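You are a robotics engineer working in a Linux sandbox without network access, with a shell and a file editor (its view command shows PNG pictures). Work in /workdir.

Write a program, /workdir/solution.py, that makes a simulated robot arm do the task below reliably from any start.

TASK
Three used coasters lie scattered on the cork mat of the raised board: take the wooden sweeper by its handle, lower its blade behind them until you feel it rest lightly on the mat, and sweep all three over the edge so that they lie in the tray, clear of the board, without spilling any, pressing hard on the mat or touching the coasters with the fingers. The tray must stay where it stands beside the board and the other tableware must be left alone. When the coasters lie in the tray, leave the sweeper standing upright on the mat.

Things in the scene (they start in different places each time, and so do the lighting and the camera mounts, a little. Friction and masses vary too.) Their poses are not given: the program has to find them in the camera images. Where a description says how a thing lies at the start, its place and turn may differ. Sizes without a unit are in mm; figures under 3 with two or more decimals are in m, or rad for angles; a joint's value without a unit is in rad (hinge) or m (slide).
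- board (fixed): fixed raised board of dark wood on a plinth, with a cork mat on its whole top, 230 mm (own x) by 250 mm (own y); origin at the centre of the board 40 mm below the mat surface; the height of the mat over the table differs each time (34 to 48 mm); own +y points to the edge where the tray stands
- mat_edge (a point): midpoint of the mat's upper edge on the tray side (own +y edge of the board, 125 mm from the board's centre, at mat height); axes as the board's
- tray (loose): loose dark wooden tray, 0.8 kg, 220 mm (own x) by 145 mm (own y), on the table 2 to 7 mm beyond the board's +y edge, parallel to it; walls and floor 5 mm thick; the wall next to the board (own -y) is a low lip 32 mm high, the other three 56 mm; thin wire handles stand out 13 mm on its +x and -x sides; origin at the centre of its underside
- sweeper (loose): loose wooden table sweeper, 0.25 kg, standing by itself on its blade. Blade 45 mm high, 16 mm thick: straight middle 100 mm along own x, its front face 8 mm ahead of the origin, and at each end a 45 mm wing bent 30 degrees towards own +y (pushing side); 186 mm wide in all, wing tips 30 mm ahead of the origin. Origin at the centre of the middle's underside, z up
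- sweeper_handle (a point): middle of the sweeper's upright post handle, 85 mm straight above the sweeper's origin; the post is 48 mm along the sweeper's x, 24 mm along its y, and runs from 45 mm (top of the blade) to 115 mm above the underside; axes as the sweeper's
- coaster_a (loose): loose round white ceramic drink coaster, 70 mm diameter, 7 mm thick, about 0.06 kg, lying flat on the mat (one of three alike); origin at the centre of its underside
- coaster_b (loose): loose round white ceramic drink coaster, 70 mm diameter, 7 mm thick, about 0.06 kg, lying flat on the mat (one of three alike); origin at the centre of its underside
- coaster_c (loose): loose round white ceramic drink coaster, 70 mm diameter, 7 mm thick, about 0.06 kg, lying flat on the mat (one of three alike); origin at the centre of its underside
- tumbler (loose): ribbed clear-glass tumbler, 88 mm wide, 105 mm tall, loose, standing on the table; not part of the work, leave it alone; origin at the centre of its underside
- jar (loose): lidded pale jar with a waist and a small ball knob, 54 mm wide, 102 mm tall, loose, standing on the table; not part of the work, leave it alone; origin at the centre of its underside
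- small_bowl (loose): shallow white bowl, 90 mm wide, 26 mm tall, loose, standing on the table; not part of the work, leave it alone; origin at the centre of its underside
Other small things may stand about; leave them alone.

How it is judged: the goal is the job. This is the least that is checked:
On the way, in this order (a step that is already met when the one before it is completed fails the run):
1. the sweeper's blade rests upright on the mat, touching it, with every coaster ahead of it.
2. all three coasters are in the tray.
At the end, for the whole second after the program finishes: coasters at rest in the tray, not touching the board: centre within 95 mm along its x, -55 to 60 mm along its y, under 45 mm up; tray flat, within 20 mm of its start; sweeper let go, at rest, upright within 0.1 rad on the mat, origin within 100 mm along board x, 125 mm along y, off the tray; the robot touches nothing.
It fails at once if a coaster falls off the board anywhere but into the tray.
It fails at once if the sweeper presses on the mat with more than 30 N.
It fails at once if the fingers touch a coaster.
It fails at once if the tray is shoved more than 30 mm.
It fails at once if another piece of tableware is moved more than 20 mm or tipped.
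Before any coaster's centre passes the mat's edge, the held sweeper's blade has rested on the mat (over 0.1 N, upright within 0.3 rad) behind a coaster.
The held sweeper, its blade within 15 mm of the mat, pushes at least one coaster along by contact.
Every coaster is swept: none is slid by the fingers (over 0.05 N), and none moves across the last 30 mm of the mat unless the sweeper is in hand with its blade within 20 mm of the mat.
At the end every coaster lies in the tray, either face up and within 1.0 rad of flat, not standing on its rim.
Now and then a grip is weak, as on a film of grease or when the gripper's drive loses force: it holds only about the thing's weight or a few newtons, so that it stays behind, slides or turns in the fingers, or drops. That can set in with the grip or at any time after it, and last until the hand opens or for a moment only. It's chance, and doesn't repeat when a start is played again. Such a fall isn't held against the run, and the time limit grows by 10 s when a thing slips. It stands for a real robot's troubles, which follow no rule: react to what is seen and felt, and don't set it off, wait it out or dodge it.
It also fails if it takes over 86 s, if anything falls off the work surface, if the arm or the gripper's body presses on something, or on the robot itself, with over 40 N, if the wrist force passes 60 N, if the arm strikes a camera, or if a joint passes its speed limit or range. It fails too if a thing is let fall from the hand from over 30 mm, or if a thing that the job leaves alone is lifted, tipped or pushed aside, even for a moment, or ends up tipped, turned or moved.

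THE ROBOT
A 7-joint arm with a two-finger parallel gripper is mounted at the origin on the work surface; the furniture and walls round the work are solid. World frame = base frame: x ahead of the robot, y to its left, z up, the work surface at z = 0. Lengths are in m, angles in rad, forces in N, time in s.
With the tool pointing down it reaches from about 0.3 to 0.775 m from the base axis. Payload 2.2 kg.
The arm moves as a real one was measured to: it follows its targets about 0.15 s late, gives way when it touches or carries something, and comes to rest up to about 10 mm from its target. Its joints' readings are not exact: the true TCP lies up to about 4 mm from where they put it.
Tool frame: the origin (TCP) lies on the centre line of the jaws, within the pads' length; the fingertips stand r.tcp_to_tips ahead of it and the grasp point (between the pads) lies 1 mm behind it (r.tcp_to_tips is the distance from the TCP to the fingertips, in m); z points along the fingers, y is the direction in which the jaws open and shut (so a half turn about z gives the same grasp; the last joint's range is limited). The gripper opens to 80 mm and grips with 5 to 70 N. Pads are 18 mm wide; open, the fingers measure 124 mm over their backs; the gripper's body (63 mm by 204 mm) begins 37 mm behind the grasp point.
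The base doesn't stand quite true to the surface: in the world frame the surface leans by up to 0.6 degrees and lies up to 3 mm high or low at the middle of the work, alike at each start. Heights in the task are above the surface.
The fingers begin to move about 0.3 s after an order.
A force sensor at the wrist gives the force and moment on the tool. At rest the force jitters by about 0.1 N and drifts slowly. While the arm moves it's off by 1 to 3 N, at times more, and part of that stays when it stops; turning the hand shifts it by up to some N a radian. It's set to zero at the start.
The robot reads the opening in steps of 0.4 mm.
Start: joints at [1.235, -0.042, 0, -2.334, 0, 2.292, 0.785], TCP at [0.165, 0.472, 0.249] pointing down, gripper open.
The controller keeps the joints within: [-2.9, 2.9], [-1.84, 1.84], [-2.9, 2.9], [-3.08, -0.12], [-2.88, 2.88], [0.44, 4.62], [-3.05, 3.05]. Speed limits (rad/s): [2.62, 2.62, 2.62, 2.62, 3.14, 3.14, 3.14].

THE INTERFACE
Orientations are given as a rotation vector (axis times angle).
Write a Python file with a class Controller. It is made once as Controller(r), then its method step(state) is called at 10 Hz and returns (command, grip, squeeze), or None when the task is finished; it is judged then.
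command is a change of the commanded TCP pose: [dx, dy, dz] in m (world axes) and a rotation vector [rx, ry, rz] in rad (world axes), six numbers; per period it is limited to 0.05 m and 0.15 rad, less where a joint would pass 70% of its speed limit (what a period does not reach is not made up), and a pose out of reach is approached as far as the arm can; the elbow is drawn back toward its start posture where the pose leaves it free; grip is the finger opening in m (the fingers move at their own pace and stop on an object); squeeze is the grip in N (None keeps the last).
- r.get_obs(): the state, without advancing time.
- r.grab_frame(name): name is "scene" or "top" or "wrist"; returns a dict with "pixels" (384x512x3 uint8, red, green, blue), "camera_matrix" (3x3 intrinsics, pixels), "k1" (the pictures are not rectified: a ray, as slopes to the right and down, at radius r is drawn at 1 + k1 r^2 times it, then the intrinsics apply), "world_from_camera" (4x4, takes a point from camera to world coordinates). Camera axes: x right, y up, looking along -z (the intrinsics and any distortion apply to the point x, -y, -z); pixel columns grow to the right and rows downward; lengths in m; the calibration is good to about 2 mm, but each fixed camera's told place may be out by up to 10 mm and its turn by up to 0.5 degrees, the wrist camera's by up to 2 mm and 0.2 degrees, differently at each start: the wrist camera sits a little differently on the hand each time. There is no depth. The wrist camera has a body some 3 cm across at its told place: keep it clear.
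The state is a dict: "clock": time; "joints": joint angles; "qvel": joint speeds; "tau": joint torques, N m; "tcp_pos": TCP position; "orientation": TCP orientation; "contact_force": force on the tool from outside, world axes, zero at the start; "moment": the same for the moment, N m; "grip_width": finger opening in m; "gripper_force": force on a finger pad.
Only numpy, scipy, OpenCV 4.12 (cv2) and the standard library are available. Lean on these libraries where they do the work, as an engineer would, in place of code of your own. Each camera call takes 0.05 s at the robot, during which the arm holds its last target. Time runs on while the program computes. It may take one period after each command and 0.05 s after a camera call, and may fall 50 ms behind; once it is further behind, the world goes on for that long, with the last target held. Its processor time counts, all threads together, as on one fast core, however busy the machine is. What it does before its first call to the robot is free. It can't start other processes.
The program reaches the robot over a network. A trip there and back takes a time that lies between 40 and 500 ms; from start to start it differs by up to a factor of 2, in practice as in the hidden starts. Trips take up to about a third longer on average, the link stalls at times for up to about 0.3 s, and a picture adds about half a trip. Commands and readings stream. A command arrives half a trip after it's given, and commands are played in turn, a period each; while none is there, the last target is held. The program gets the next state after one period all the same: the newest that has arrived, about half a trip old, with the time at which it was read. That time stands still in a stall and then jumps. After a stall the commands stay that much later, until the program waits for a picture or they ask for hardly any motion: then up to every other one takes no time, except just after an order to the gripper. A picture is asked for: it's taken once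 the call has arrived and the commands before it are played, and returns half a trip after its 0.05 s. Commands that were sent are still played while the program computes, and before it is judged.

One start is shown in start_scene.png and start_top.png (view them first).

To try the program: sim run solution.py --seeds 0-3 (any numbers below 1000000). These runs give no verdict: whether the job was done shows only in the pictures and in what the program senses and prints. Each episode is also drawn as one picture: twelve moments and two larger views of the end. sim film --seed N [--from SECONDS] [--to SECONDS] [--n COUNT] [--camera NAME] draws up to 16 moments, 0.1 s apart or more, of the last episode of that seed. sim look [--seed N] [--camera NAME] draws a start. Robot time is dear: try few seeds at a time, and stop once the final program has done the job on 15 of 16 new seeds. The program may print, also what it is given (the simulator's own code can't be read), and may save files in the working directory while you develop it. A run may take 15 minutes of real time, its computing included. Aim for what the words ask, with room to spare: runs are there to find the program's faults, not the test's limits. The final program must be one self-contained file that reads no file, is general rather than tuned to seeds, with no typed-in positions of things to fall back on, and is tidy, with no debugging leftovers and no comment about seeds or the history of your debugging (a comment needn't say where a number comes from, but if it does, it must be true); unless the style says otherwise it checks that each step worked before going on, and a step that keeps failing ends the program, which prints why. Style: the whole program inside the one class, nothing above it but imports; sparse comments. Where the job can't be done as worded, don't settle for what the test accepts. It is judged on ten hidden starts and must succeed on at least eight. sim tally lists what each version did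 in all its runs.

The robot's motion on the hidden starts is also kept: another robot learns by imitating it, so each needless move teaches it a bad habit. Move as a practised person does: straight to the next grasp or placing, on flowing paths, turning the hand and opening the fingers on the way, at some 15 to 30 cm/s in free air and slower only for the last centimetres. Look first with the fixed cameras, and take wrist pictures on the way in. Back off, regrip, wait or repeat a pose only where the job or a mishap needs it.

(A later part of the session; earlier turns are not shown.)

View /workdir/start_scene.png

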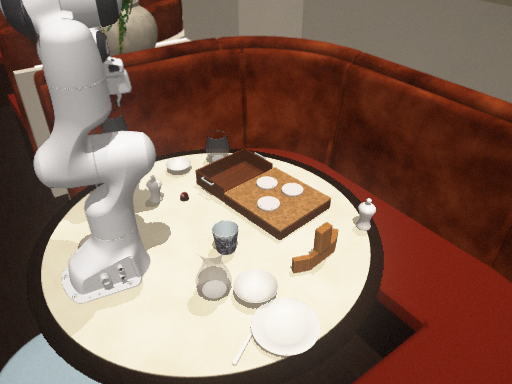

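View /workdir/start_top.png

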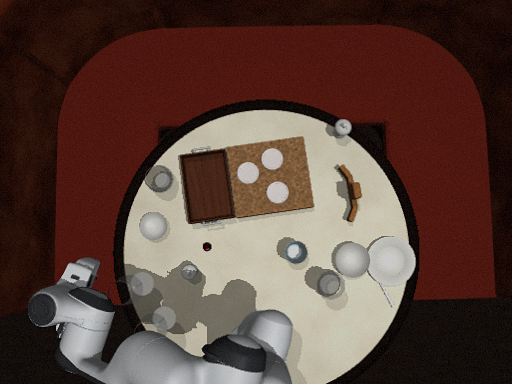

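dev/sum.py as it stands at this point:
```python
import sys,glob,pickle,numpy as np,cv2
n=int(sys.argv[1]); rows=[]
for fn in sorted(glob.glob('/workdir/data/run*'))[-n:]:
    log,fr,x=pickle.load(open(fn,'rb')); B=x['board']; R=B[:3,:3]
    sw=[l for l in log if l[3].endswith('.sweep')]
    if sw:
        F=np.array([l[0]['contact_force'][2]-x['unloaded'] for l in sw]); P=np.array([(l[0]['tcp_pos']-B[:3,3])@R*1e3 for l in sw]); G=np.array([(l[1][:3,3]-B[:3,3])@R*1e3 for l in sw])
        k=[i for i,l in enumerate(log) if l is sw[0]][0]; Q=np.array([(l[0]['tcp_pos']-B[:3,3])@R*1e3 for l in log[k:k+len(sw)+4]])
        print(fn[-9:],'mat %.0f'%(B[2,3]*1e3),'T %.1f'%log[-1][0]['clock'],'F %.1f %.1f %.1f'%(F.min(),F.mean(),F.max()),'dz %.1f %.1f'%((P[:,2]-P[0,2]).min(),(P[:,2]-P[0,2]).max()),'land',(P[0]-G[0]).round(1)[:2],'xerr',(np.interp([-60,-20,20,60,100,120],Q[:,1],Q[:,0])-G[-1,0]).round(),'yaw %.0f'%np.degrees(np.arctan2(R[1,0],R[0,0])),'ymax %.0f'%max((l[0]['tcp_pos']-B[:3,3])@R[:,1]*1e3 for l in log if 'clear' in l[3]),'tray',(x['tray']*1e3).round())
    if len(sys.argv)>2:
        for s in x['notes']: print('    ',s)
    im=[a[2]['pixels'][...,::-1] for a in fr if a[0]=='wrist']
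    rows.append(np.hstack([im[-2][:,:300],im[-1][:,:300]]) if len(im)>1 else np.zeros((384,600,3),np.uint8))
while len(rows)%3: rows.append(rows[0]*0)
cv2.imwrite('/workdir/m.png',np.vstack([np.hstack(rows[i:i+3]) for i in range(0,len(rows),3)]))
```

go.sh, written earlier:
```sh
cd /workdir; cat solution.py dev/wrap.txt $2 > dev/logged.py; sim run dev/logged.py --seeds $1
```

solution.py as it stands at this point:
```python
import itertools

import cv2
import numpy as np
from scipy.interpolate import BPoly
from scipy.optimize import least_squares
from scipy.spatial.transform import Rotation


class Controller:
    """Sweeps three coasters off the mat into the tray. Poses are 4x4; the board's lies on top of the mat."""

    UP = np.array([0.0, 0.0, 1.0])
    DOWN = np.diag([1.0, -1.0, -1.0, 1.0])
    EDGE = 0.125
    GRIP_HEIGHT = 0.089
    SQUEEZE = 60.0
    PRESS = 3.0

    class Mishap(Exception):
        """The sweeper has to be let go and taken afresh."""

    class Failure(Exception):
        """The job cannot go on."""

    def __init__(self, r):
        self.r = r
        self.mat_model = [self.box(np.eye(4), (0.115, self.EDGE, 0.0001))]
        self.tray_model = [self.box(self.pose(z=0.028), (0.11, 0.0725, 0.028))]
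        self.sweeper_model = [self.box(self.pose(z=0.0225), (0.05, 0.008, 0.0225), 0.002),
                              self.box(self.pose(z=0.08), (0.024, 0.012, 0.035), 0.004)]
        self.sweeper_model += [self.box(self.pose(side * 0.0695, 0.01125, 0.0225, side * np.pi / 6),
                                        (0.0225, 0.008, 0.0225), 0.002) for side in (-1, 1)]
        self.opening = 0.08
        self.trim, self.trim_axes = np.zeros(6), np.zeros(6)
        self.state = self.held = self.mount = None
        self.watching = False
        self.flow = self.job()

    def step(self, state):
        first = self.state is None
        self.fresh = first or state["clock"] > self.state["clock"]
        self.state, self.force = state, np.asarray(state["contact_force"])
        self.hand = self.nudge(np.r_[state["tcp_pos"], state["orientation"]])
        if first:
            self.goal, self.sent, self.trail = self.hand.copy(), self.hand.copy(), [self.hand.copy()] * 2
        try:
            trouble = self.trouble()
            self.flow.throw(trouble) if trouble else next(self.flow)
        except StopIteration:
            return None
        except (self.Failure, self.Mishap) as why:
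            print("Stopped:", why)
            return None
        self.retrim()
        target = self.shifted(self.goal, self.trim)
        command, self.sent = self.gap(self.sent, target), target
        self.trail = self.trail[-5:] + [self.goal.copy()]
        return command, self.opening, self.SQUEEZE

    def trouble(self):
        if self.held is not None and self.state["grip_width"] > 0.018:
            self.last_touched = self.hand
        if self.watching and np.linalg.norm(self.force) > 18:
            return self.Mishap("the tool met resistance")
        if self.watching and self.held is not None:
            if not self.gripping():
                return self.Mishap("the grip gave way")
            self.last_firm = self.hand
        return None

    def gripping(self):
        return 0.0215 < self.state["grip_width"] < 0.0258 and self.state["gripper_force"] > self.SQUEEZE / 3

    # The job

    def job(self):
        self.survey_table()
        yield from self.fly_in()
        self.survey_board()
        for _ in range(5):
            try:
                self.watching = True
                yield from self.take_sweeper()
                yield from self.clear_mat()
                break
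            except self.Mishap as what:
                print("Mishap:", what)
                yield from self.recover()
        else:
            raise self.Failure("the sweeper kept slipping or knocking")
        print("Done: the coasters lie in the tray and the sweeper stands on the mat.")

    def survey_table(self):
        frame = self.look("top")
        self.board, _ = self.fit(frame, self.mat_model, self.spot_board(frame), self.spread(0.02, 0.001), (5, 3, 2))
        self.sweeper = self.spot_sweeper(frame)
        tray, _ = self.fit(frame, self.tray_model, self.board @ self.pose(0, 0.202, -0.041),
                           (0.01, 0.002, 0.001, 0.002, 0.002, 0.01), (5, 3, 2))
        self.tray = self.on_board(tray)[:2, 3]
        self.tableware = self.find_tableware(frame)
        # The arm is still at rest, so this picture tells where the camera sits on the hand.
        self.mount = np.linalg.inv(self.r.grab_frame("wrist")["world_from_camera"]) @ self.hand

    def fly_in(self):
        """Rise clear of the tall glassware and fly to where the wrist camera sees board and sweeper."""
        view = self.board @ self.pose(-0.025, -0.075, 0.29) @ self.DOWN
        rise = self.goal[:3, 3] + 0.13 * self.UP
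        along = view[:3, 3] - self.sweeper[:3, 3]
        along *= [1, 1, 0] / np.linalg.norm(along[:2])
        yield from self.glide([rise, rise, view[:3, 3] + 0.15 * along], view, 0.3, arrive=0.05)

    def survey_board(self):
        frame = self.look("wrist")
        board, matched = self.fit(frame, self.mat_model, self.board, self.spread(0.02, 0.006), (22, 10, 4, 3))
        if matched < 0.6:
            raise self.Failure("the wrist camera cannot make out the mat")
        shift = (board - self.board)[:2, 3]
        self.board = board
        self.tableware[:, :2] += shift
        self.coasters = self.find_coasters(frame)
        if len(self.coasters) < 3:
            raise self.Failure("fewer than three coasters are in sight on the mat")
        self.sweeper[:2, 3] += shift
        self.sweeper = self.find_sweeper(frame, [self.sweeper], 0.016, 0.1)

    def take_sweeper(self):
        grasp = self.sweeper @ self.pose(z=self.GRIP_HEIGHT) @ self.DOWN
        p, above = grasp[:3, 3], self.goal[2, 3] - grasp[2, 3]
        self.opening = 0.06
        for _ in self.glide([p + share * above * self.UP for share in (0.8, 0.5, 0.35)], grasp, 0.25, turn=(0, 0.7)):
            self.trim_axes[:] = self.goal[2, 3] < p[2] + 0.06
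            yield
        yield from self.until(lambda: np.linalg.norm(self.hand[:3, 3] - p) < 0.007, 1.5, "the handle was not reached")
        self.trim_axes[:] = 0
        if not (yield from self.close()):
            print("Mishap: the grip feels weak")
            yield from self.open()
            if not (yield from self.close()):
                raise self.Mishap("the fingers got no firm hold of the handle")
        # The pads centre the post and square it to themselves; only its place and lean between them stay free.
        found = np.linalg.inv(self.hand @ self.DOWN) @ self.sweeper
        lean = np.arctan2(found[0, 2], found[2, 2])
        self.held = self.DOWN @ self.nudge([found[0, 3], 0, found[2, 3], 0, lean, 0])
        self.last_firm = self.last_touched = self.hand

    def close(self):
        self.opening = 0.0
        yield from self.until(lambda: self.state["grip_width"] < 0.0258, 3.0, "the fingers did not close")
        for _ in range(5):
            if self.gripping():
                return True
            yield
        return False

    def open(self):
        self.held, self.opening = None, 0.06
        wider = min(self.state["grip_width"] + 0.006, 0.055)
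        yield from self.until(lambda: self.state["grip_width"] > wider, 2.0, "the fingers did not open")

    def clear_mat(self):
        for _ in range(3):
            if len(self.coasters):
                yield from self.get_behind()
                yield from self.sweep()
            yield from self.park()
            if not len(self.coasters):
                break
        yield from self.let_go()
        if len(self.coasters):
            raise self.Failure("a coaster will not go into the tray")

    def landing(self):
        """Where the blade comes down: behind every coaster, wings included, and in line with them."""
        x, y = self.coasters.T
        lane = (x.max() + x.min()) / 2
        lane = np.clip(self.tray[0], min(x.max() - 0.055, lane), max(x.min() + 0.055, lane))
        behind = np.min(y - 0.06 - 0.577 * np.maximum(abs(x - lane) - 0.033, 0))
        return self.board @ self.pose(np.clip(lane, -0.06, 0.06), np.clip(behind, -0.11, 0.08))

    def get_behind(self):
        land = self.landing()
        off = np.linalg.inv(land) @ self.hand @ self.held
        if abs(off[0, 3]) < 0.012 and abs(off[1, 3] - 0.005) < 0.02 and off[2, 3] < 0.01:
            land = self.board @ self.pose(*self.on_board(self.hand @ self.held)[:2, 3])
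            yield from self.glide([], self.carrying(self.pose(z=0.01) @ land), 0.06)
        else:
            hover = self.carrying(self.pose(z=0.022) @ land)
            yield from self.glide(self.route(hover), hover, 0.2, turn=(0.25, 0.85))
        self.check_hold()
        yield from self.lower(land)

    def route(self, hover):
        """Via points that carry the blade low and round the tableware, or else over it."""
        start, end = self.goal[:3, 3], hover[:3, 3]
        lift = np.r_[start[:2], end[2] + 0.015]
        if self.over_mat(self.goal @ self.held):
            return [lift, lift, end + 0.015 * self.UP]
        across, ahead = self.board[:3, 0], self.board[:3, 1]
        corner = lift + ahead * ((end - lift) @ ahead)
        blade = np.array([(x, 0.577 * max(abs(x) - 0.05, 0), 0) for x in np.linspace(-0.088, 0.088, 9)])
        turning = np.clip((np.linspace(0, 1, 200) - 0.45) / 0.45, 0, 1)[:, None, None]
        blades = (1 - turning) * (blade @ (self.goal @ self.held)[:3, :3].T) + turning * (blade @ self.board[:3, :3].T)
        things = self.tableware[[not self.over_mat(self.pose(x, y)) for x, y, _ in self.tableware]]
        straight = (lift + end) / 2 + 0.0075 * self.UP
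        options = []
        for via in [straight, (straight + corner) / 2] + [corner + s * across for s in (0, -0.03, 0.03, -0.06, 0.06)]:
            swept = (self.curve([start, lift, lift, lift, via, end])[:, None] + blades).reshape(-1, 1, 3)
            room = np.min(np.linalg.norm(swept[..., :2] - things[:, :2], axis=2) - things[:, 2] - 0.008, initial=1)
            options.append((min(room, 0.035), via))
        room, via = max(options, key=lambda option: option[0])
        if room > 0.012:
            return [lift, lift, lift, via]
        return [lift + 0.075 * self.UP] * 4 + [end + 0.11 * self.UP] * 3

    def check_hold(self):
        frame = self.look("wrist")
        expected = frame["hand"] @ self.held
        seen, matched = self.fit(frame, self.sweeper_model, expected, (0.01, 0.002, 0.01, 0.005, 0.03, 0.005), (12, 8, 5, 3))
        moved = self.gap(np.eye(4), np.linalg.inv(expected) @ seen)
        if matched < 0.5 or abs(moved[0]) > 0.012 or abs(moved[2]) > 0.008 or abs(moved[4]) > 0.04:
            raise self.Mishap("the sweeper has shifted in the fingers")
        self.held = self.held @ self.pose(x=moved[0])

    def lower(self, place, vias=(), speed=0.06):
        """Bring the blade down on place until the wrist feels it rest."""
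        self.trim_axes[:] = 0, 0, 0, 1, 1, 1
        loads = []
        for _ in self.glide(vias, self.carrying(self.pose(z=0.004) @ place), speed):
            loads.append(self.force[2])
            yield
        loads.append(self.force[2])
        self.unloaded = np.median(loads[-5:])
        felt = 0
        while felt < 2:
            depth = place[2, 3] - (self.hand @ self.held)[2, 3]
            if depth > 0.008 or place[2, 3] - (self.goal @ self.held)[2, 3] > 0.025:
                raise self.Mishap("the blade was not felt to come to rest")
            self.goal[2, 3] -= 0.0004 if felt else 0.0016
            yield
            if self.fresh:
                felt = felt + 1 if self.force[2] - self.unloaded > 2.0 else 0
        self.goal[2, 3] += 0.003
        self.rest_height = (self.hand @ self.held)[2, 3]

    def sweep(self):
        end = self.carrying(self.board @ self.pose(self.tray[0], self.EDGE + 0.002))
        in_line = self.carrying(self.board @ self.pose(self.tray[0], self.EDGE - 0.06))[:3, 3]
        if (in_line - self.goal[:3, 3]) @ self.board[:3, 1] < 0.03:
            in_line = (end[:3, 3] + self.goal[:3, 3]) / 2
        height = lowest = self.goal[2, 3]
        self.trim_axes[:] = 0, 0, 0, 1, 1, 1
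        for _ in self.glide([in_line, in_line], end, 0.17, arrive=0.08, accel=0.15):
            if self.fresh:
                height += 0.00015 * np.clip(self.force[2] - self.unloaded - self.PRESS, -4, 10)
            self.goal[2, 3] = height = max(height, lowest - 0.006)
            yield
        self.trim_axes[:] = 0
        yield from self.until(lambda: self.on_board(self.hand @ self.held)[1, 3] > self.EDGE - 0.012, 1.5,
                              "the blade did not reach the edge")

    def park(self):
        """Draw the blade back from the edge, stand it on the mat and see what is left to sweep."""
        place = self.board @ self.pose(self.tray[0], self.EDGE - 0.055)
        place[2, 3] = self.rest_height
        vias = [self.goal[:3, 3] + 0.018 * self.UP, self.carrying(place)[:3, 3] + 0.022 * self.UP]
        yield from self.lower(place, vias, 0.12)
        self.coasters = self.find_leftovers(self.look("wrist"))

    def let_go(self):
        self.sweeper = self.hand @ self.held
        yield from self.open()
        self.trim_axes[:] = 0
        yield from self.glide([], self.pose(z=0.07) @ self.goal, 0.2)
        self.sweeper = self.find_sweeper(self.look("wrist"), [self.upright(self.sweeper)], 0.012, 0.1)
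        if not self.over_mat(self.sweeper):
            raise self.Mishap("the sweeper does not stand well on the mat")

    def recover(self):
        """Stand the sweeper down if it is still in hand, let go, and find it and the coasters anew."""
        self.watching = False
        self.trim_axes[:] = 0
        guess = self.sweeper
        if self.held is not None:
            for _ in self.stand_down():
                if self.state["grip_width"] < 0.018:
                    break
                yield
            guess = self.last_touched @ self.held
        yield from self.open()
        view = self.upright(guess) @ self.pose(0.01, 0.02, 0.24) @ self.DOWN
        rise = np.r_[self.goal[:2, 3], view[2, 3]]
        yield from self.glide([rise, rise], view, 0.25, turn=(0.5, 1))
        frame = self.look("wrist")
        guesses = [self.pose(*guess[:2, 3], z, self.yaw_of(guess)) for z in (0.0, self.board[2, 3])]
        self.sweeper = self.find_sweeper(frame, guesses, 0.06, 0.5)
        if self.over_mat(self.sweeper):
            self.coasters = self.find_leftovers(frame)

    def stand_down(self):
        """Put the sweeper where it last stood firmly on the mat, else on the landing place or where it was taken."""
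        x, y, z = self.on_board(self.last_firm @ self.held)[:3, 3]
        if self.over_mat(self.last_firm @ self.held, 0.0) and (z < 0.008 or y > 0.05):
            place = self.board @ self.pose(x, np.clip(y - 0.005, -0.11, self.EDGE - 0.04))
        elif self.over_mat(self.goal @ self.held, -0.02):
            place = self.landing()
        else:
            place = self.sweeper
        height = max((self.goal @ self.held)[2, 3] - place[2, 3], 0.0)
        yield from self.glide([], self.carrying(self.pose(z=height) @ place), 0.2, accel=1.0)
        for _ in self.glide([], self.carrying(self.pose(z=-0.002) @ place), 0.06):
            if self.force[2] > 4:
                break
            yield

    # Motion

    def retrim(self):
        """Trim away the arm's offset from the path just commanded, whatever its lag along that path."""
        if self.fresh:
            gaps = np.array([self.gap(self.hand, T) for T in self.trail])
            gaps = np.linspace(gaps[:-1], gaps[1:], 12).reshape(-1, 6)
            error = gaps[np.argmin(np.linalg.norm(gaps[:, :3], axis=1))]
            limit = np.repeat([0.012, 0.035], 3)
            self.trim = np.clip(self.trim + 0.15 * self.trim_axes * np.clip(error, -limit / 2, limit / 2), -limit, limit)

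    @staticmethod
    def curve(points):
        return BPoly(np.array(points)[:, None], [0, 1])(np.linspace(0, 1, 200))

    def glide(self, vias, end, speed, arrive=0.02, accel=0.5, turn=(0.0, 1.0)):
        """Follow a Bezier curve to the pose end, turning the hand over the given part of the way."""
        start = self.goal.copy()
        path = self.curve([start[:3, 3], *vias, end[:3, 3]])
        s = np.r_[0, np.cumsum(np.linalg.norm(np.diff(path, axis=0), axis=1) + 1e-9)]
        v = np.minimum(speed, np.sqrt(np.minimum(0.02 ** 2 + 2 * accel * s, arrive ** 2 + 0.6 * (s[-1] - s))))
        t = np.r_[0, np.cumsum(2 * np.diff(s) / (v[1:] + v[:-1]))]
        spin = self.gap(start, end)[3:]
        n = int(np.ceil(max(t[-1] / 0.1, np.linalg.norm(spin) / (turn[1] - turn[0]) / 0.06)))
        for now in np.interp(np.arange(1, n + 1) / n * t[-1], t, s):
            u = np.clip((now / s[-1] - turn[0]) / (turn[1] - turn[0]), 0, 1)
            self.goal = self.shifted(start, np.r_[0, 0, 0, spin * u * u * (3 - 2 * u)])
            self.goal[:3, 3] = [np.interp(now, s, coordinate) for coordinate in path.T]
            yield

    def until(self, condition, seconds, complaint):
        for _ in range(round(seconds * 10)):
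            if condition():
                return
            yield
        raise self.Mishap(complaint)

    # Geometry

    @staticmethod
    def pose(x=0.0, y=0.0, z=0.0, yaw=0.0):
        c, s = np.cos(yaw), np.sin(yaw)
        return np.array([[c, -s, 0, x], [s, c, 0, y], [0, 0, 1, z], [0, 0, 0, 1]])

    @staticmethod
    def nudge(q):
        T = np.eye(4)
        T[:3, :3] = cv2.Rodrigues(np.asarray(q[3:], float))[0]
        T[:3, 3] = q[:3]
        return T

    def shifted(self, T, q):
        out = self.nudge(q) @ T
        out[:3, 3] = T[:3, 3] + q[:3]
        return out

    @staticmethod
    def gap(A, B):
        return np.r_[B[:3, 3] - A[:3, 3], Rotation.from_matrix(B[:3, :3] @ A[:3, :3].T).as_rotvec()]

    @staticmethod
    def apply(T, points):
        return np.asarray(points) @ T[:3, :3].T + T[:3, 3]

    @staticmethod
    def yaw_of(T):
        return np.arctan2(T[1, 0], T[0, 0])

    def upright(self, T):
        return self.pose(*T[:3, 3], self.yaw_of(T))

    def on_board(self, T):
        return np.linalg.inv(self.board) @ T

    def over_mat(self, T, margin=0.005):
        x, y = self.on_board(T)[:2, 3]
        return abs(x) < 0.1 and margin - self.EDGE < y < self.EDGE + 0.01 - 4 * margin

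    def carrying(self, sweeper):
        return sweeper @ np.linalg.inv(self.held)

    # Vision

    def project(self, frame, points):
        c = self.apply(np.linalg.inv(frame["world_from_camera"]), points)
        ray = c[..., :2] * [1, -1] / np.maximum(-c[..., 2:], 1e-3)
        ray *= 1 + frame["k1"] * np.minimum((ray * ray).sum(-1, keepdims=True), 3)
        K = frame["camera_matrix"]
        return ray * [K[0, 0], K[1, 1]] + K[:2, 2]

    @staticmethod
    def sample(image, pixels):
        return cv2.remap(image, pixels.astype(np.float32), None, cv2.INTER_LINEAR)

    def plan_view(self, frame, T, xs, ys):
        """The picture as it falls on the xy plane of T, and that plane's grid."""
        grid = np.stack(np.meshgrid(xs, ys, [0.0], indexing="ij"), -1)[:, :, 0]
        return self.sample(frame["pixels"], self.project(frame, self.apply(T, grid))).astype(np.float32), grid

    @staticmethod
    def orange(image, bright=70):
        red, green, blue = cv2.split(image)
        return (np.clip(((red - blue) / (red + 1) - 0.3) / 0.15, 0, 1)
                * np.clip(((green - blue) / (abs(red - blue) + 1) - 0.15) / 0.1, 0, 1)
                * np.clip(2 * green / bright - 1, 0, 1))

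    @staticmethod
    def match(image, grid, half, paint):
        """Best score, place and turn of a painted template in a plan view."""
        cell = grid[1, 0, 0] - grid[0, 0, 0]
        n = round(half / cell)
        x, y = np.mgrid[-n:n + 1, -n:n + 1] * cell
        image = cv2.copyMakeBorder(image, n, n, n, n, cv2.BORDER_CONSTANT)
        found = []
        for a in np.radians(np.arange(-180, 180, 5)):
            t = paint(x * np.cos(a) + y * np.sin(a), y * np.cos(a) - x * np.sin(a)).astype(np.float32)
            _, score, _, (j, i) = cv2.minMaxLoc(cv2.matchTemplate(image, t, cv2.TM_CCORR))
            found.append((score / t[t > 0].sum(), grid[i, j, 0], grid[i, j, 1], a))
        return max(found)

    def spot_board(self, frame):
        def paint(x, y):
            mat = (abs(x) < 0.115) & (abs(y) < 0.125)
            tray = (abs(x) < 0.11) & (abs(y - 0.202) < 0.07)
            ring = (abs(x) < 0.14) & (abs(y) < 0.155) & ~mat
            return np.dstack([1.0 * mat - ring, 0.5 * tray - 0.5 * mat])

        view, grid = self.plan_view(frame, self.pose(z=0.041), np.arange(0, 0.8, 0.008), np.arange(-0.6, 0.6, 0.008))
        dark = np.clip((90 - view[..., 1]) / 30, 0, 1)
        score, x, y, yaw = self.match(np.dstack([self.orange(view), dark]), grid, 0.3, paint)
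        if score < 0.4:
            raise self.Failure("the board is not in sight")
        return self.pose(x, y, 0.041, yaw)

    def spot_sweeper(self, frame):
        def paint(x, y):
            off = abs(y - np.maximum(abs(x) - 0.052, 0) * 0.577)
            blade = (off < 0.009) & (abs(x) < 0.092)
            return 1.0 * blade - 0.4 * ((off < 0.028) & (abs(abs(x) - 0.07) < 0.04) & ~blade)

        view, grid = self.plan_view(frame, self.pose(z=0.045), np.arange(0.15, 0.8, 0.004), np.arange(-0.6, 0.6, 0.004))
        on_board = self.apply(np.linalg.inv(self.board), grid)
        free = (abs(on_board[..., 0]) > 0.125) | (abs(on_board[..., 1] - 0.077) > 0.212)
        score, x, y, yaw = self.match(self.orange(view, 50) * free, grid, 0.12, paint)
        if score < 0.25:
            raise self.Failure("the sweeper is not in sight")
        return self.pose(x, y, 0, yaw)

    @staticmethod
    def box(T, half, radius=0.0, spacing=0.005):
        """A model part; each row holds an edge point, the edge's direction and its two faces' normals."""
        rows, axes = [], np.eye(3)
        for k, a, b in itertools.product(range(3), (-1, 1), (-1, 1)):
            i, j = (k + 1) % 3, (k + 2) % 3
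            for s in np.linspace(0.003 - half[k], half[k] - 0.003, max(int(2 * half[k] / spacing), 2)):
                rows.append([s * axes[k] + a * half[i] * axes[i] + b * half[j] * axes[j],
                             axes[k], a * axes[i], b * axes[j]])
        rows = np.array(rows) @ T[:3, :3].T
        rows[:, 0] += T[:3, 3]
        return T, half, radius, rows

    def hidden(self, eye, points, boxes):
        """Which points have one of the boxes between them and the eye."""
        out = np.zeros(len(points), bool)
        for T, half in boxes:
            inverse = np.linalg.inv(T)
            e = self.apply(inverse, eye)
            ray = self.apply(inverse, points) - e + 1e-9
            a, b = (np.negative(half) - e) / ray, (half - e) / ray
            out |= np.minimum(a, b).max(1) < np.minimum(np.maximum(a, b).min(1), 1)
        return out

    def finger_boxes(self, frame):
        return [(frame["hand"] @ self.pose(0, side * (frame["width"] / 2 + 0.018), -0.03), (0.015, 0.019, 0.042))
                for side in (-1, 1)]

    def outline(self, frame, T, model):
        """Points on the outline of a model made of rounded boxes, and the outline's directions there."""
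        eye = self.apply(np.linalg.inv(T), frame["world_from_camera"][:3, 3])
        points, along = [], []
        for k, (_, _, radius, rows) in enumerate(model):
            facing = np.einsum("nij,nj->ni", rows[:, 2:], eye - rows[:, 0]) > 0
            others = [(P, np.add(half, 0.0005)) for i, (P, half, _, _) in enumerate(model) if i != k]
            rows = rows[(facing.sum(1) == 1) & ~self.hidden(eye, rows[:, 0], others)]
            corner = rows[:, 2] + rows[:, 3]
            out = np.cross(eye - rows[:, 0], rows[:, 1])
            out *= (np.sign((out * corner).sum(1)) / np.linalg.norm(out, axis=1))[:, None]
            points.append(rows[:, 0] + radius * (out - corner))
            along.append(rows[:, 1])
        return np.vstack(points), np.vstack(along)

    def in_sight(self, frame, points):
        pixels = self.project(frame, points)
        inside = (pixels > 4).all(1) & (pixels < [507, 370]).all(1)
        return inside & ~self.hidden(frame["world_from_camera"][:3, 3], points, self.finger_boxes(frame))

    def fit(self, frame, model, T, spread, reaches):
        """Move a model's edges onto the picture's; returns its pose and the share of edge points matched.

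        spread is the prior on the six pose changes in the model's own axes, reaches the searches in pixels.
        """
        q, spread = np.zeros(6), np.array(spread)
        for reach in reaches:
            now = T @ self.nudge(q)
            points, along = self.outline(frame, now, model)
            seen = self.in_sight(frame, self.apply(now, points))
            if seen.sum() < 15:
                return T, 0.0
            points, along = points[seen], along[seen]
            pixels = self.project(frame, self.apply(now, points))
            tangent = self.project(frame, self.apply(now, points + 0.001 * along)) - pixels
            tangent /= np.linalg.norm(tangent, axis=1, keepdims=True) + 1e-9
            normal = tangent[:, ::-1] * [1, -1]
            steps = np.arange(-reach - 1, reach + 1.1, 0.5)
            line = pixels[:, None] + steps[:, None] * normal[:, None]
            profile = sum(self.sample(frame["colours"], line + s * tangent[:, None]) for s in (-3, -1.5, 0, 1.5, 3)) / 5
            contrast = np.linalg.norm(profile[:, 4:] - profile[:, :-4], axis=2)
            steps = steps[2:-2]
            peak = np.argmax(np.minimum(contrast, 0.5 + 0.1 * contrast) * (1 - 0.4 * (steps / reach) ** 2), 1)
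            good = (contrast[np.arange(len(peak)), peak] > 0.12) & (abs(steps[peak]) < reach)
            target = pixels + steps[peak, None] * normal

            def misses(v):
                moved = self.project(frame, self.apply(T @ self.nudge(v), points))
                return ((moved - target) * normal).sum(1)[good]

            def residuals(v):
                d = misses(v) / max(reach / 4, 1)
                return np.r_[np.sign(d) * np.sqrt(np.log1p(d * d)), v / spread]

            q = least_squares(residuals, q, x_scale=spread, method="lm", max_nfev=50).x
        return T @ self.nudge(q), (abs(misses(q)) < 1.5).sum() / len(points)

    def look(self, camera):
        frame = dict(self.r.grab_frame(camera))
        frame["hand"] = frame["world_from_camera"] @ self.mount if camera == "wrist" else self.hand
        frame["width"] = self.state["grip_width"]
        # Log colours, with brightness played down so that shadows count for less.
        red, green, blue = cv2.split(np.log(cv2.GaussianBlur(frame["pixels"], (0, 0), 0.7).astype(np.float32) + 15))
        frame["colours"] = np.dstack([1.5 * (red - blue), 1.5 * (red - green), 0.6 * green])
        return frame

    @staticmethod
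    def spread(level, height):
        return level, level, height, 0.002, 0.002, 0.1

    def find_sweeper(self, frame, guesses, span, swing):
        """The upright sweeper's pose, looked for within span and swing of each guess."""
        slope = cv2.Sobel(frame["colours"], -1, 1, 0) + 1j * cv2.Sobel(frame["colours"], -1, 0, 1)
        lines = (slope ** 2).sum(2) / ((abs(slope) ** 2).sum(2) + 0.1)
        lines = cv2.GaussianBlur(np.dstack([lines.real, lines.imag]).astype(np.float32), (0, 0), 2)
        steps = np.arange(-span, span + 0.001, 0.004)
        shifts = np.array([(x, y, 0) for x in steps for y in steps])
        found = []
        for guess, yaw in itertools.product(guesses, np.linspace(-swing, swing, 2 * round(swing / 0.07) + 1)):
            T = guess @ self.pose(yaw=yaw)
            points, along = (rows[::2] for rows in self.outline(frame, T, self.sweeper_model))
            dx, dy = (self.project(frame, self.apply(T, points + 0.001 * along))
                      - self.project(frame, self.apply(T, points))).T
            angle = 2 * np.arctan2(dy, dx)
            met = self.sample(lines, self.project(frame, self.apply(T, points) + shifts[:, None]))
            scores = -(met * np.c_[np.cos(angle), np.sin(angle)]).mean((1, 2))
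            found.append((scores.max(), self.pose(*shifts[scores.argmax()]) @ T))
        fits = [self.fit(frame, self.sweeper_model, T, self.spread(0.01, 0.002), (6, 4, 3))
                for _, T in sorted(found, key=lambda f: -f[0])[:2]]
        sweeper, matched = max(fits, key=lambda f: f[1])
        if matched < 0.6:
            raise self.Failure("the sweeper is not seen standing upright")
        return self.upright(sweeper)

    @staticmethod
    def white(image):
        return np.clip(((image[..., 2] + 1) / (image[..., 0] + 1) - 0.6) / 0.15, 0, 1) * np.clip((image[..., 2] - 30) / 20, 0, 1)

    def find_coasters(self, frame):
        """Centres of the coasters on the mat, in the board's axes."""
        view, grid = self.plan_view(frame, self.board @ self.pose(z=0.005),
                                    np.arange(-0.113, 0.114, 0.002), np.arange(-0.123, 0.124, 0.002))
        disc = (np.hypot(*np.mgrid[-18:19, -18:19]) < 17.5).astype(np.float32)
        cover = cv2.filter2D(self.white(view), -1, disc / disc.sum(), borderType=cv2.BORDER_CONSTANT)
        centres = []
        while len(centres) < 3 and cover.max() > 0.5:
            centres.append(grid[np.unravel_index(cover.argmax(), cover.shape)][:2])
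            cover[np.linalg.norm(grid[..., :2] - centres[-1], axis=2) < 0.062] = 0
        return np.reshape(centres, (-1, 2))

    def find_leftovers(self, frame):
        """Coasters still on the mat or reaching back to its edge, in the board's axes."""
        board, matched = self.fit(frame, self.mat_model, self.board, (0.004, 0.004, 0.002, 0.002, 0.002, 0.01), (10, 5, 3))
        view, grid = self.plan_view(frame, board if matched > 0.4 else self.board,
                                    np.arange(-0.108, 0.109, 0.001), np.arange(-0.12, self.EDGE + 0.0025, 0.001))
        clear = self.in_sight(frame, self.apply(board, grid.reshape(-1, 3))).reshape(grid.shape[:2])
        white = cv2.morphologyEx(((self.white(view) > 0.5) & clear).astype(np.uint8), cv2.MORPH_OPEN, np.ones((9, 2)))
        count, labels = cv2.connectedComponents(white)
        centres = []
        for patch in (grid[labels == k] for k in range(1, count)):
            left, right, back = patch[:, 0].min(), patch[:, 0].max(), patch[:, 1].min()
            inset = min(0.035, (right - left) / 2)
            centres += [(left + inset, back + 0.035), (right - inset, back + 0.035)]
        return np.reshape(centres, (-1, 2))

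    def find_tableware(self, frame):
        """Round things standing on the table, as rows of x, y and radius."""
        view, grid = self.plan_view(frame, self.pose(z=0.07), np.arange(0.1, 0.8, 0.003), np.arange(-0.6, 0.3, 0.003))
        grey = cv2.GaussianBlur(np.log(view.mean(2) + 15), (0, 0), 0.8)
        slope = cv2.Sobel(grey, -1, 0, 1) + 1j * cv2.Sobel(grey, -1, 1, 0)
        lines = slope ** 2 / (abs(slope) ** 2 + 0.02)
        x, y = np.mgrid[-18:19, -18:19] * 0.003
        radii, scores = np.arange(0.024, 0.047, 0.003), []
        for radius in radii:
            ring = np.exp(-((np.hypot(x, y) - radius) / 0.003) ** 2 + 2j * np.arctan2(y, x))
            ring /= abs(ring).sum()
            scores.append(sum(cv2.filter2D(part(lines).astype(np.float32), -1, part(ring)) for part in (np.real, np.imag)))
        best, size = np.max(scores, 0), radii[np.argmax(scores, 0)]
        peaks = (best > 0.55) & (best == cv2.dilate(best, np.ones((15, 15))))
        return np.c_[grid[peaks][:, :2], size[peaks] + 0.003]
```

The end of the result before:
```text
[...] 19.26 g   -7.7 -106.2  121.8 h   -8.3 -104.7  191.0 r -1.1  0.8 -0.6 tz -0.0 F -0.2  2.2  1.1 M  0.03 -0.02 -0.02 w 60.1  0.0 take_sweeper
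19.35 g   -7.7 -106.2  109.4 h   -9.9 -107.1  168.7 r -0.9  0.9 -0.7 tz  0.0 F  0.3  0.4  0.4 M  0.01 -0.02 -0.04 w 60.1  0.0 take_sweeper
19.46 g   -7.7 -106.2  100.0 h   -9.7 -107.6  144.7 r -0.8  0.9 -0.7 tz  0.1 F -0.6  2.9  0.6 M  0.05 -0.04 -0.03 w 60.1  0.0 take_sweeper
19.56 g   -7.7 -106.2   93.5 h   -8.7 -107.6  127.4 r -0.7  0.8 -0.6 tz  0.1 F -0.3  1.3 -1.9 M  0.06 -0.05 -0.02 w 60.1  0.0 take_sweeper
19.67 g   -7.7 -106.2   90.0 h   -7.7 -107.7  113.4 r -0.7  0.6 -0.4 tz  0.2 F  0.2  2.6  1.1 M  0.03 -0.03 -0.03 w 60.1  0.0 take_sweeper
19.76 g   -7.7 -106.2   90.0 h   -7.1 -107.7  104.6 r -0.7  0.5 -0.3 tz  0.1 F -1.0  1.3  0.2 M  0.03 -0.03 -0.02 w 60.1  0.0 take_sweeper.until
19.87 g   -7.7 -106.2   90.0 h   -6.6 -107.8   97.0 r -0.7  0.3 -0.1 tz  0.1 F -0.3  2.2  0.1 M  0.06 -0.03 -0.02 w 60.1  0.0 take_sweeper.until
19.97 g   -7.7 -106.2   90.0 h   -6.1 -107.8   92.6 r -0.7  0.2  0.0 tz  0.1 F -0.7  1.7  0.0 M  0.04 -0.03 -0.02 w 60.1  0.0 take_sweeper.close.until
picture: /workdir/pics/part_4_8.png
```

```bash
cd /workdir; cat > dev/t6.py <<'E'
import glob,pickle,numpy as np
np.set_printoptions(precision=1,suppress=True,linewidth=200)
for fn in sorted(glob.glob('data/run*'))[1:]:
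    log,fr,x=pickle.load(open(fn,'rb')); B=x['board']; R=B[:3,:3]
    ks=[i for i,l in enumerate(log) if l[3].endswith('.sweep')]; k=ks[0]; n=k
    while n in ks: n+=1
    Q=np.array([(l[0]['tcp_pos']-B[:3,3])@R*1e3 for l in log[k:n+4]]); S=np.array([(l[1][:3,3]+l[2][:3]-B[:3,3])@R*1e3 for l in log[k:n]])
    ys=np.arange(-80,121,20); e=np.interp(ys,Q[:,1],Q[:,0])-np.interp(ys,S[:,1],S[:,0])
    print(e,'turn at y=%.0f'%(-B[:3,3]@R[:,1]*1e3),'trim',log[k][2][:3]*1e3,'touch z %.1f'%Q[0,2],[s for s in x['notes'] if s.startswith('mat')][1:3])
E
python3 dev/t6.py
```

```text
[-0.1  3.   3.6  3.7  3.6  3.4  2.9  2.2  1.6  1.1  0.1] turn at y=90 trim [ 4.1 -6.2 -1.1] touch z 91.6 ['mat 1.00 [-7.1, -8.2, -8.8, 0.0, -0.0, 0.0]', 'mat 0.92 [0.0, -1.1, 2.3, 0.0, 0.0, 0.1]']
[-6.4 -4.4 -2.4 -0.7  0.4  0.8  0.6 -0.4 -2.2 -5.  -8. ] turn at y=-1 trim [ 4.8 -4.8 -2.9] touch z 92.3 ['mat 0.98 [12.1, -6.9, -1.1, 0.1, 0.0, 0.6]', 'mat 0.91 [0.7, -2.3, 2.4, 0.0, 0.0, 0.1]']
[-2.3  2.6  3.4  3.5  3.4  3.3  3.1  2.7  2.4  2.   1.4] turn at y=132 trim [ 6.2 -6.3  0.3] touch z 91.1 ['mat 1.00 [6.5, -6.3, -6.1, 0.0, -0.0, 0.0]', 'mat 0.92 [-0.1, -1.7, 2.4, 0.0, -0.0, 0.1]']
[ 0.   2.5  3.   2.9  2.6  2.1  1.5  0.3 -1.6 -4.5 -7.3] turn at y=17 trim [ 4.7 -5.5  0.4] touch z 91.9 ['mat 1.00 [1.4, 4.0, 0.8, 0.1, 0.0, -0.3]', 'mat 0.92 [0.6, -2.3, 1.9, 0.0, 0.0, 0.0]']
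[3.3 3.7 3.8 3.9 3.8 3.6 3.1 2.7 2.4 2.1 1.5] turn at y=137 trim [ 5.3 -3.6  0.1] touch z 91.2 ['mat 1.00 [3.8, -0.2, -4.8, 0.1, -0.0, 0.3]', 'mat 0.99 [-0.3, 0.1, 1.1, 0.1, 0.0, -0.0]']
[-1.1  1.2  2.8  3.2  3.1  2.6  1.3 -0.6 -3.4 -5.7 -6.3] turn at y=-3 trim [ 3.  -7.   0.7] touch z 93.1 ['mat 1.00 [-1.1, -2.3, -10.1, 0.1, 0.0, 0.2]', 'mat 0.92 [0.9, -1.9, 2.6, -0.0, 0.0, 0.1]']
[1.9 4.8 5.2 5.2 5.1 4.5 3.8 3.6 3.4 2.7 1.7] turn at y=165 trim [ 6.1 -6.2  0.1] touch z 92.7 ['mat 1.00 [-6.1, -8.1, 1.6, 0.1, -0.0, 0.3]', 'mat 0.86 [0.1, -1.3, 2.0, 0.0, -0.0, 0.1]']
[-3.6 -1.2  0.3  1.   0.9  0.2 -1.3 -3.5 -5.6 -5.5 -5.5] turn at y=-11 trim [ 8.3 -6.8  0.8] touch z 92.6 ['mat 1.00 [2.5, -3.9, -1.1, 0.1, -0.0, 0.3]', 'mat 0.91 [0.1, -2.2, 1.9, 0.0, -0.0, 0.1]']
```

```bash
cd /workdir; python3 - <<'E'
s=open('solution.py').read()
def rep(a,b):
    global s
    assert s.count(a)==1,a
    s=s.replace(a,b)
def block(a,b,new):
    global s
    i=s.index(a); j=s.index(b,i); s=s[:i]+new+s[j:]
rep("        self.watching = False\n        self.flow","        self.watching = self.behind = False\n        self.doubts = 0\n        self.flow")
block('    def trouble','    def gripping','''    def trouble(self):
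        """A mishap, once two readings in a row show a knock or a failing grip."""
        holding = self.held is not None
        if holding and self.state["grip_width"] > 0.018:
            self.last_touched = self.hand
        knocked, slipping = np.linalg.norm(self.force) > 16, holding and not self.gripping()
        if not self.watching or not (knocked or slipping):
            self.doubts = 0
            self.last_firm = self.hand
            return None
        self.doubts += self.fresh
        if self.doubts < 2:
            return None
        return self.Mishap("the tool met resistance" if knocked else "the grip gave way")

''')
rep('''                yield from self.take_sweeper()
                yield from self.clear_mat()
                break
''','''                if len(self.coasters) or not self.parked():
                    yield from self.take_sweeper()
                    yield from self.clear_mat()
                yield from self.withdraw()
                break
''')
rep('''        self.opening = 0.06
        for _ in self.glide([p + share''','''        self.opening = 0.06 if above > 0.02 else self.opening
        for _ in self.glide([p + share''')
rep('''        self.trim_axes[:] = 0
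        if not (yield from self.close()):
            print("Mishap: the grip feels weak")
            yield from self.open()
            if not (yield from self.close()):
                raise self.Mishap("the fingers got no firm hold of the handle")
''','''        self.trim_axes[:] = 0
        self.opening = 0.0
        yield from self.until(lambda: self.state["grip_width"] < 0.0258, 3.0, "the fingers did not close")
        yield from self.until(self.gripping, 0.5, "the fingers got no firm hold of the handle")
''')
block('        self.last_firm = self.last_touched = self.hand\n','    def landing','''        self.last_firm = self.last_touched = self.hand
        self.goal[:3, 3] += self.trim[:3]
        self.trim[:3] = 0

    def open(self):
        self.held, self.opening = None, 0.05
        wider = min(self.state["grip_width"] + 0.006, 0.045)
        yield from self.until(lambda: self.state["grip_width"] > wider, 2.0, "the fingers did not open")

    def clear_mat(self):
        for _ in range(3):
            if len(self.coasters):
                if not self.behind:
                    yield from self.get_behind()
                yield from self.sweep()
            yield from self.park()
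            if not len(self.coasters):
                break
        self.sweeper = self.hand @ self.held
        yield from self.open()
        if len(self.coasters):
            raise self.Failure("a coaster will not go into the tray")

''')
block('        lane = np.clip(self.tray[0]','    def route','''        lane = np.clip(self.tray[0], min(x.max() - 0.055, lane), max(x.min() + 0.055, lane))
        behind = np.clip(np.min(y - 0.06 - 0.577 * np.maximum(abs(x - lane) - 0.033, 0)), -0.11, 0.07)
        leeway = 0.35 * (0.07 - behind)
        return self.board @ self.pose(np.clip(lane, self.tray[0] - leeway, self.tray[0] + leeway), behind)

    def get_behind(self):
        land = self.landing()
        hover = self.carrying(self.pose(z=0.022) @ land)
        yield from self.glide(self.route(hover), hover, 0.2, turn=(0.25, 0.85))
        self.check_hold()
        yield from self.lower(land)
        self.behind = True

''')
rep("def lower(self, place, vias=(), speed=0.06)","def lower(self, place, vias=(), speed=0.045, margin=0.006)")
rep("self.carrying(self.pose(z=0.004) @ place), speed)","self.carrying(self.pose(z=margin) @ place), speed)")
block('    def sweep(self)','    def stand_down','''    def sweep(self):
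        """Push along the tray's middle line, gathering speed so that the coasters slide in flat."""
        ahead = self.board[:3, 1]
        start = self.on_board(self.goal @ self.held)[1, 3]
        in_line, end = (self.carrying(self.board @ self.pose(self.tray[0], y))
                        for y in (max(0.04, 0.6 * start + 0.04), self.EDGE - 0.003))
        for T in in_line, end:
            # Joint friction makes the arm trail its motion to or from the base.
            outward = T[:2, 3] / np.linalg.norm(T[:2, 3])
            T[:2, 3] += 0.024 * np.clip(outward @ ahead[:2], -0.2, 0.25) * outward
        height = self.goal[2, 3]
        lowest = height - 0.006
        self.rest_height = (self.hand @ self.held)[2, 3]
        self.trim_axes[:] = 0, 0, 0, 1, 1, 1
        for _ in self.glide([in_line[:3, 3]] * 2, end, 0.17, arrive=0.08, accel=0.15):
            if self.fresh:
                height += 0.00015 * np.clip(self.force[2] - self.unloaded - self.PRESS, -4, 10)
            self.goal[2, 3] = height = max(height, lowest)
            yield
        self.trim_axes[:] = 0
        yield from self.until(lambda: self.on_board(self.hand @ self.held)[1, 3] > self.EDGE - 0.014, 1.5,
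                              "the blade did not reach the edge")
        self.behind = False

    def park(self):
        """Draw the blade back from the edge, stand it on the mat and see what is left to sweep."""
        place = self.board @ self.pose(self.tray[0], self.EDGE - 0.055)
        place[2, 3] = self.rest_height
        vias = [self.goal[:3, 3] + 0.018 * self.UP, self.carrying(place)[:3, 3] + 0.022 * self.UP]
        yield from self.lower(place, vias, 0.12, 0.004)
        self.coasters = self.find_leftovers(self.look("wrist"))

    def parked(self):
        x, y, z = self.on_board(self.sweeper)[:3, 3]
        return abs(x) < 0.05 and abs(y) < self.EDGE - 0.03 and abs(z) < 0.015

    def withdraw(self):
        self.trim_axes[:] = 0
        yield from self.glide([], self.pose(z=0.07) @ self.goal, 0.2)
        frame = self.look("wrist")
        self.sweeper = self.find_sweeper(frame, [self.upright(self.sweeper)], 0.012, 0.1)
        self.coasters = self.find_leftovers(frame)
        if len(self.coasters) or not self.parked():
            raise self.Mishap("the mat is not left as it should be")

    def recover(self):
        """Stand the sweeper down if it is still in hand, let go, and find it anew."""
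        self.watching = False
        self.trim_axes[:] = 0
        guess = self.sweeper
        if self.held is not None:
            for _ in self.stand_down(self.last_firm @ self.held):
                if self.state["grip_width"] < 0.018:
                    break
                yield
            guess = self.last_touched @ self.held
        lost = self.state["grip_width"] < 0.018
        yield from self.open()
        guesses = [self.pose(*guess[:2, 3], z, self.yaw_of(guess)) for z in (0.0, self.board[2, 3])]
        if not lost:
            frame = self.look("wrist")
            try:
                self.sweeper = self.find_sweeper(frame, [guesses[int(self.over_mat(guess))]], 0.016, 0.1)
                self.unloaded = self.force[2] - self.WEIGHT
            except self.Failure:
                lost = True
        if lost:
            self.behind = False
            view = guesses[1] @ self.pose(0.01, 0.02, 0.22) @ self.DOWN
            rise = np.r_[self.goal[:2, 3], view[2, 3]]
            yield from self.glide([rise, rise], view, 0.25, turn=(0.5, 1))
            frame = self.look("wrist")
            self.sweeper = self.find_sweeper(frame, guesses, 0.06, 0.5)
        if self.over_mat(self.sweeper):
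            self.coasters = self.find_leftovers(frame)

''')
block('    def stand_down','        height = max((self.goal','''    def stand_down(self, firm):
        """Put the sweeper where it last stood firmly on the mat, else on the landing place or where it was taken."""
        x, y = self.on_board(firm)[:2, 3]
        if self.behind or y > 0.05:
            place = self.board @ self.pose(x, np.clip(y - 0.005, -0.11, self.EDGE - 0.055))
        elif self.over_mat(self.goal @ self.held, -0.02) and len(self.coasters):
            place, self.behind = self.landing(), True
        else:
            place = self.sweeper
''')
rep("self.pose(z=-0.002) @ place), 0.06):","self.pose(z=-0.002) @ place), 0.05):")
rep("    PRESS = 3.0\n","    PRESS = 3.0\n    WEIGHT = 2.45\n")
block('        view, grid = self.plan_view(frame, board if','        centres = []\n        for patch','''        board = board if matched > 0.4 else self.board
        view, grid = self.plan_view(frame, board, np.arange(-0.108, 0.109, 0.001), np.arange(-0.12, 0.18, 0.001))
        usable = self.in_sight(frame, self.apply(board, grid.reshape(-1, 3))).reshape(grid.shape[:2])
        usable &= (grid[..., 1] < self.EDGE - 0.003) | (abs(grid[..., 0] - self.tray[0]) < 0.09)
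        # Slivers of table show beside the tray and in the gap; a coaster is broader.
        white = cv2.morphologyEx(((self.white(view) > 0.5) & usable).astype(np.uint8), cv2.MORPH_OPEN,
                                 cv2.getStructuringElement(cv2.MORPH_ELLIPSE, (17, 17)), borderValue=0)
        count, labels = cv2.connectedComponents(white * (grid[..., 1] < self.EDGE + 0.002))
''')
rep("        self.rest_height = (self.hand @ self.held)[2, 3]\n\n    def sweep","\n    def sweep")
rep('''        if not self.watching or not (knocked or slipping):
            self.doubts = 0
            self.last_firm = self.hand
''','''        if not self.watching or not (knocked or slipping):
            self.doubts, self.last_firm = 0, self.hand
''')
open('solution.py','w').write(s)
E
cat > dev/t7.py <<'E'
import sys,glob,pickle; sys.path.insert(0,'.')
from solution import *
class R:
    def grab_frame(s,n): return s.f
r=R(); c=Controller(r)
for fn in sorted(glob.glob('data/run*'))[1:]:
    log,fr,x=pickle.load(open(fn,'rb')); c.board=x['board']; c.tray=x['tray']; c.mount=x['mount']; c.state=log[0][0]; o=[]
    for n,k,f0 in fr[1:]:
        r.f=f0; f=c.look('wrist'); f.update(f0)
        if 'take_sw' in log[k][3] and k<45:
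            v,g=c.plan_view(f,c.board,np.arange(-.105,.105,.002),np.arange(-.115,.115,.002)); q=v[...,2]/(v[...,0]+1); d=np.linalg.norm(g[...,None,:2]-c.find_coasters(f),axis=-1).min(-1)
            o.append('coaster %.2f cork %.2f'%(np.percentile(q[d<.03],2),np.percentile(q[d>.042],99)))
        o.append(len(c.find_leftovers(f))//2)
    print(o)
E
python3 dev/t7.py
cat > dev/inj.txt <<'E'

Logged = Controller
class Controller(Logged):
    """Test only: weakens or drops the grip once, at a chosen point."""
    def step(s, st):
        c = super().step(st)
        if c is None: return c
        if not hasattr(s, 'case'):
            import os
            for k, case in enumerate(CASES):
                try: os.close(os.open(f'/workdir/data/lock{k}', os.O_CREAT | os.O_EXCL)); break
                except FileExistsError: pass
            s.case, s.on, s.n = case, 0, 0; print('CASE', case)
        phase, n, kind = s.case
        s.n += s.where().endswith(phase)
        if s.on == 0 and s.n >= n: s.on = 1; print('inject at', st['clock'])
        if s.on == 1:
            if c[1] > 0.03: s.on = 2
            elif kind == 'weak': return c[0], c[1], 5.0
            elif kind == 'drop':
                s.k = getattr(s, 'k', 0) + 1
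                if s.k < 4: return c[0], 0.0255, 60.0
        return c
E
inj(){ rm -f data/lock*; (cat dev/inj.txt; echo "CASES=$2") > dev/inj2.txt; bash dev/go.sh $1 dev/inj2.txt | grep -v drawn; }; declare -f inj > dev/inj.sh
inj 11-14 "[('.sweep',3,'weak'),('.sweep',11,'weak'),('get_behind.glide',8,'weak'),('get_behind.glide',3,'drop')]"; python3 dev/sum.py 4
```

View /workdir/m.png

```text
['coaster 0.94 cork 0.48', 3, 3, 0, 0]
['coaster 0.96 cork 0.55', 3, 3, 0, 0]
['coaster 0.91 cork 0.57', 3, 2, 0, 0]
['coaster 1.00 cork 0.50', 3, 1, 3, 0, 0, 0, 0, 0, 0]
['coaster 0.86 cork 0.51', 3, 1, 3, 3, 2, 0, 0, 0, 0, 0, 0]
['coaster 0.94 cork 0.54', 3, 0, 3, 0, 0]
['coaster 0.98 cork 0.60', 3, 3, 0, 0, 0, 0, 0, 0]
['coaster 0.91 cork 0.49', 3, 3, 0, 0]
seed 11: ran (23.02 s, 0.37 s of it while the program computed)
  peaks (forces smoothed over 0.04 s; joint_speed as a share of its limit): {'wrist_N': 15.44, 'joint_speed': 0.25}
  printed:
    CASE ('.sweep', 11, 'weak')
    Mishap: the grip gave way
    inject at 13.675
    Mishap: the grip gave way
    left [[-41.0, 98.0], [-38.0, 98.0], [36.0, 97.0], [36.0, 97.0]]
    left []
    left []
    Done: the coasters lie in the tray and the sweeper stands on the mat.
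    /workdir/data/run17992181585_2323.pkl
seed 12: ran (22.97 s, 0.35 s of it while the program computed)
  peaks (forces smoothed over 0.04 s; joint_speed as a share of its limit): {'wrist_N': 6.95, 'joint_speed': 0.24}
  printed:
    CASE ('get_behind.glide', 8, 'weak')
    inject at 8.1333
    Mishap: the grip gave way
    left []
    left []
    Done: the coasters lie in the tray and the sweeper stands on the mat.
    /workdir/data/run17992181586_2324.pkl
seed 13: ran (23.33 s, 0.47 s of it while the program computed)
  peaks (forces smoothed over 0.04 s; joint_speed as a share of its limit): {'wrist_N': 4.62, 'joint_speed': 0.24}
  printed:
    CASE ('get_behind.glide', 3, 'drop')
    inject at 7.325
    Mishap: the grip gave way
    left []
    left []
    Done: the coasters lie in the tray and the sweeper stands on the mat.
    /workdir/data/run17992181585_2322.pkl
seed 14: ran (23.4 s, 0.47 s of it while the program computed)
  peaks (forces smoothed over 0.04 s; joint_speed as a share of its limit): {'wrist_N': 4.27, 'joint_speed': 0.19}
  printed:
    CASE ('.sweep', 3, 'weak')
    inject at 10.65
    Mishap: the grip gave way
    left [[-31.0, 81.0], [-31.0, 81.0], [-25.0, -10.0], [-25.0, -10.0], [47.0, -14.0], [50.0, -14.0]]
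    Mishap: the grip gave way
    left [[-30.0, 54.0], [-30.0, 54.0], [30.0, 51.0], [33.0, 51.0]]
    left []
    left []
    Done: the coasters lie in the tray and the sweeper stands on the mat.
    /workdir/data/run17992181584_2326.pkl
4 run
_2326.pkl mat 42 T 21.9 F 2.4 3.6 5.3 dz -5.1 0.1 land [-5.7  2.7] xerr [1. 2. 2. 2. 2. 2.] yaw 12 ymax 125 tray [ -2. 199.]
_2322.pkl mat 40 T 21.5 F -1.1 3.4 5.9 dz -0.1 0.3 land [-4.5  0.1] xerr [-7. -5. -5. -9. -8. -6.] yaw -1 ymax 126 tray [  7. 201.]
_2323.pkl mat 31 T 21.4 F 0.8 3.1 7.2 dz -0.3 0.6 land [-6.7  0.1] xerr [-10. -11. -11. -11. -11. -11.] yaw -6 ymax 125 tray [  6. 200.]
_2324.pkl mat 41 T 21.3 F -0.1 4.1 7.0 dz -0.0 0.2 land [-4.4  0.3] xerr [-2. -2. -2. -3. -6. -7.] yaw -3 ymax 125 tray [  3. 201.]
```

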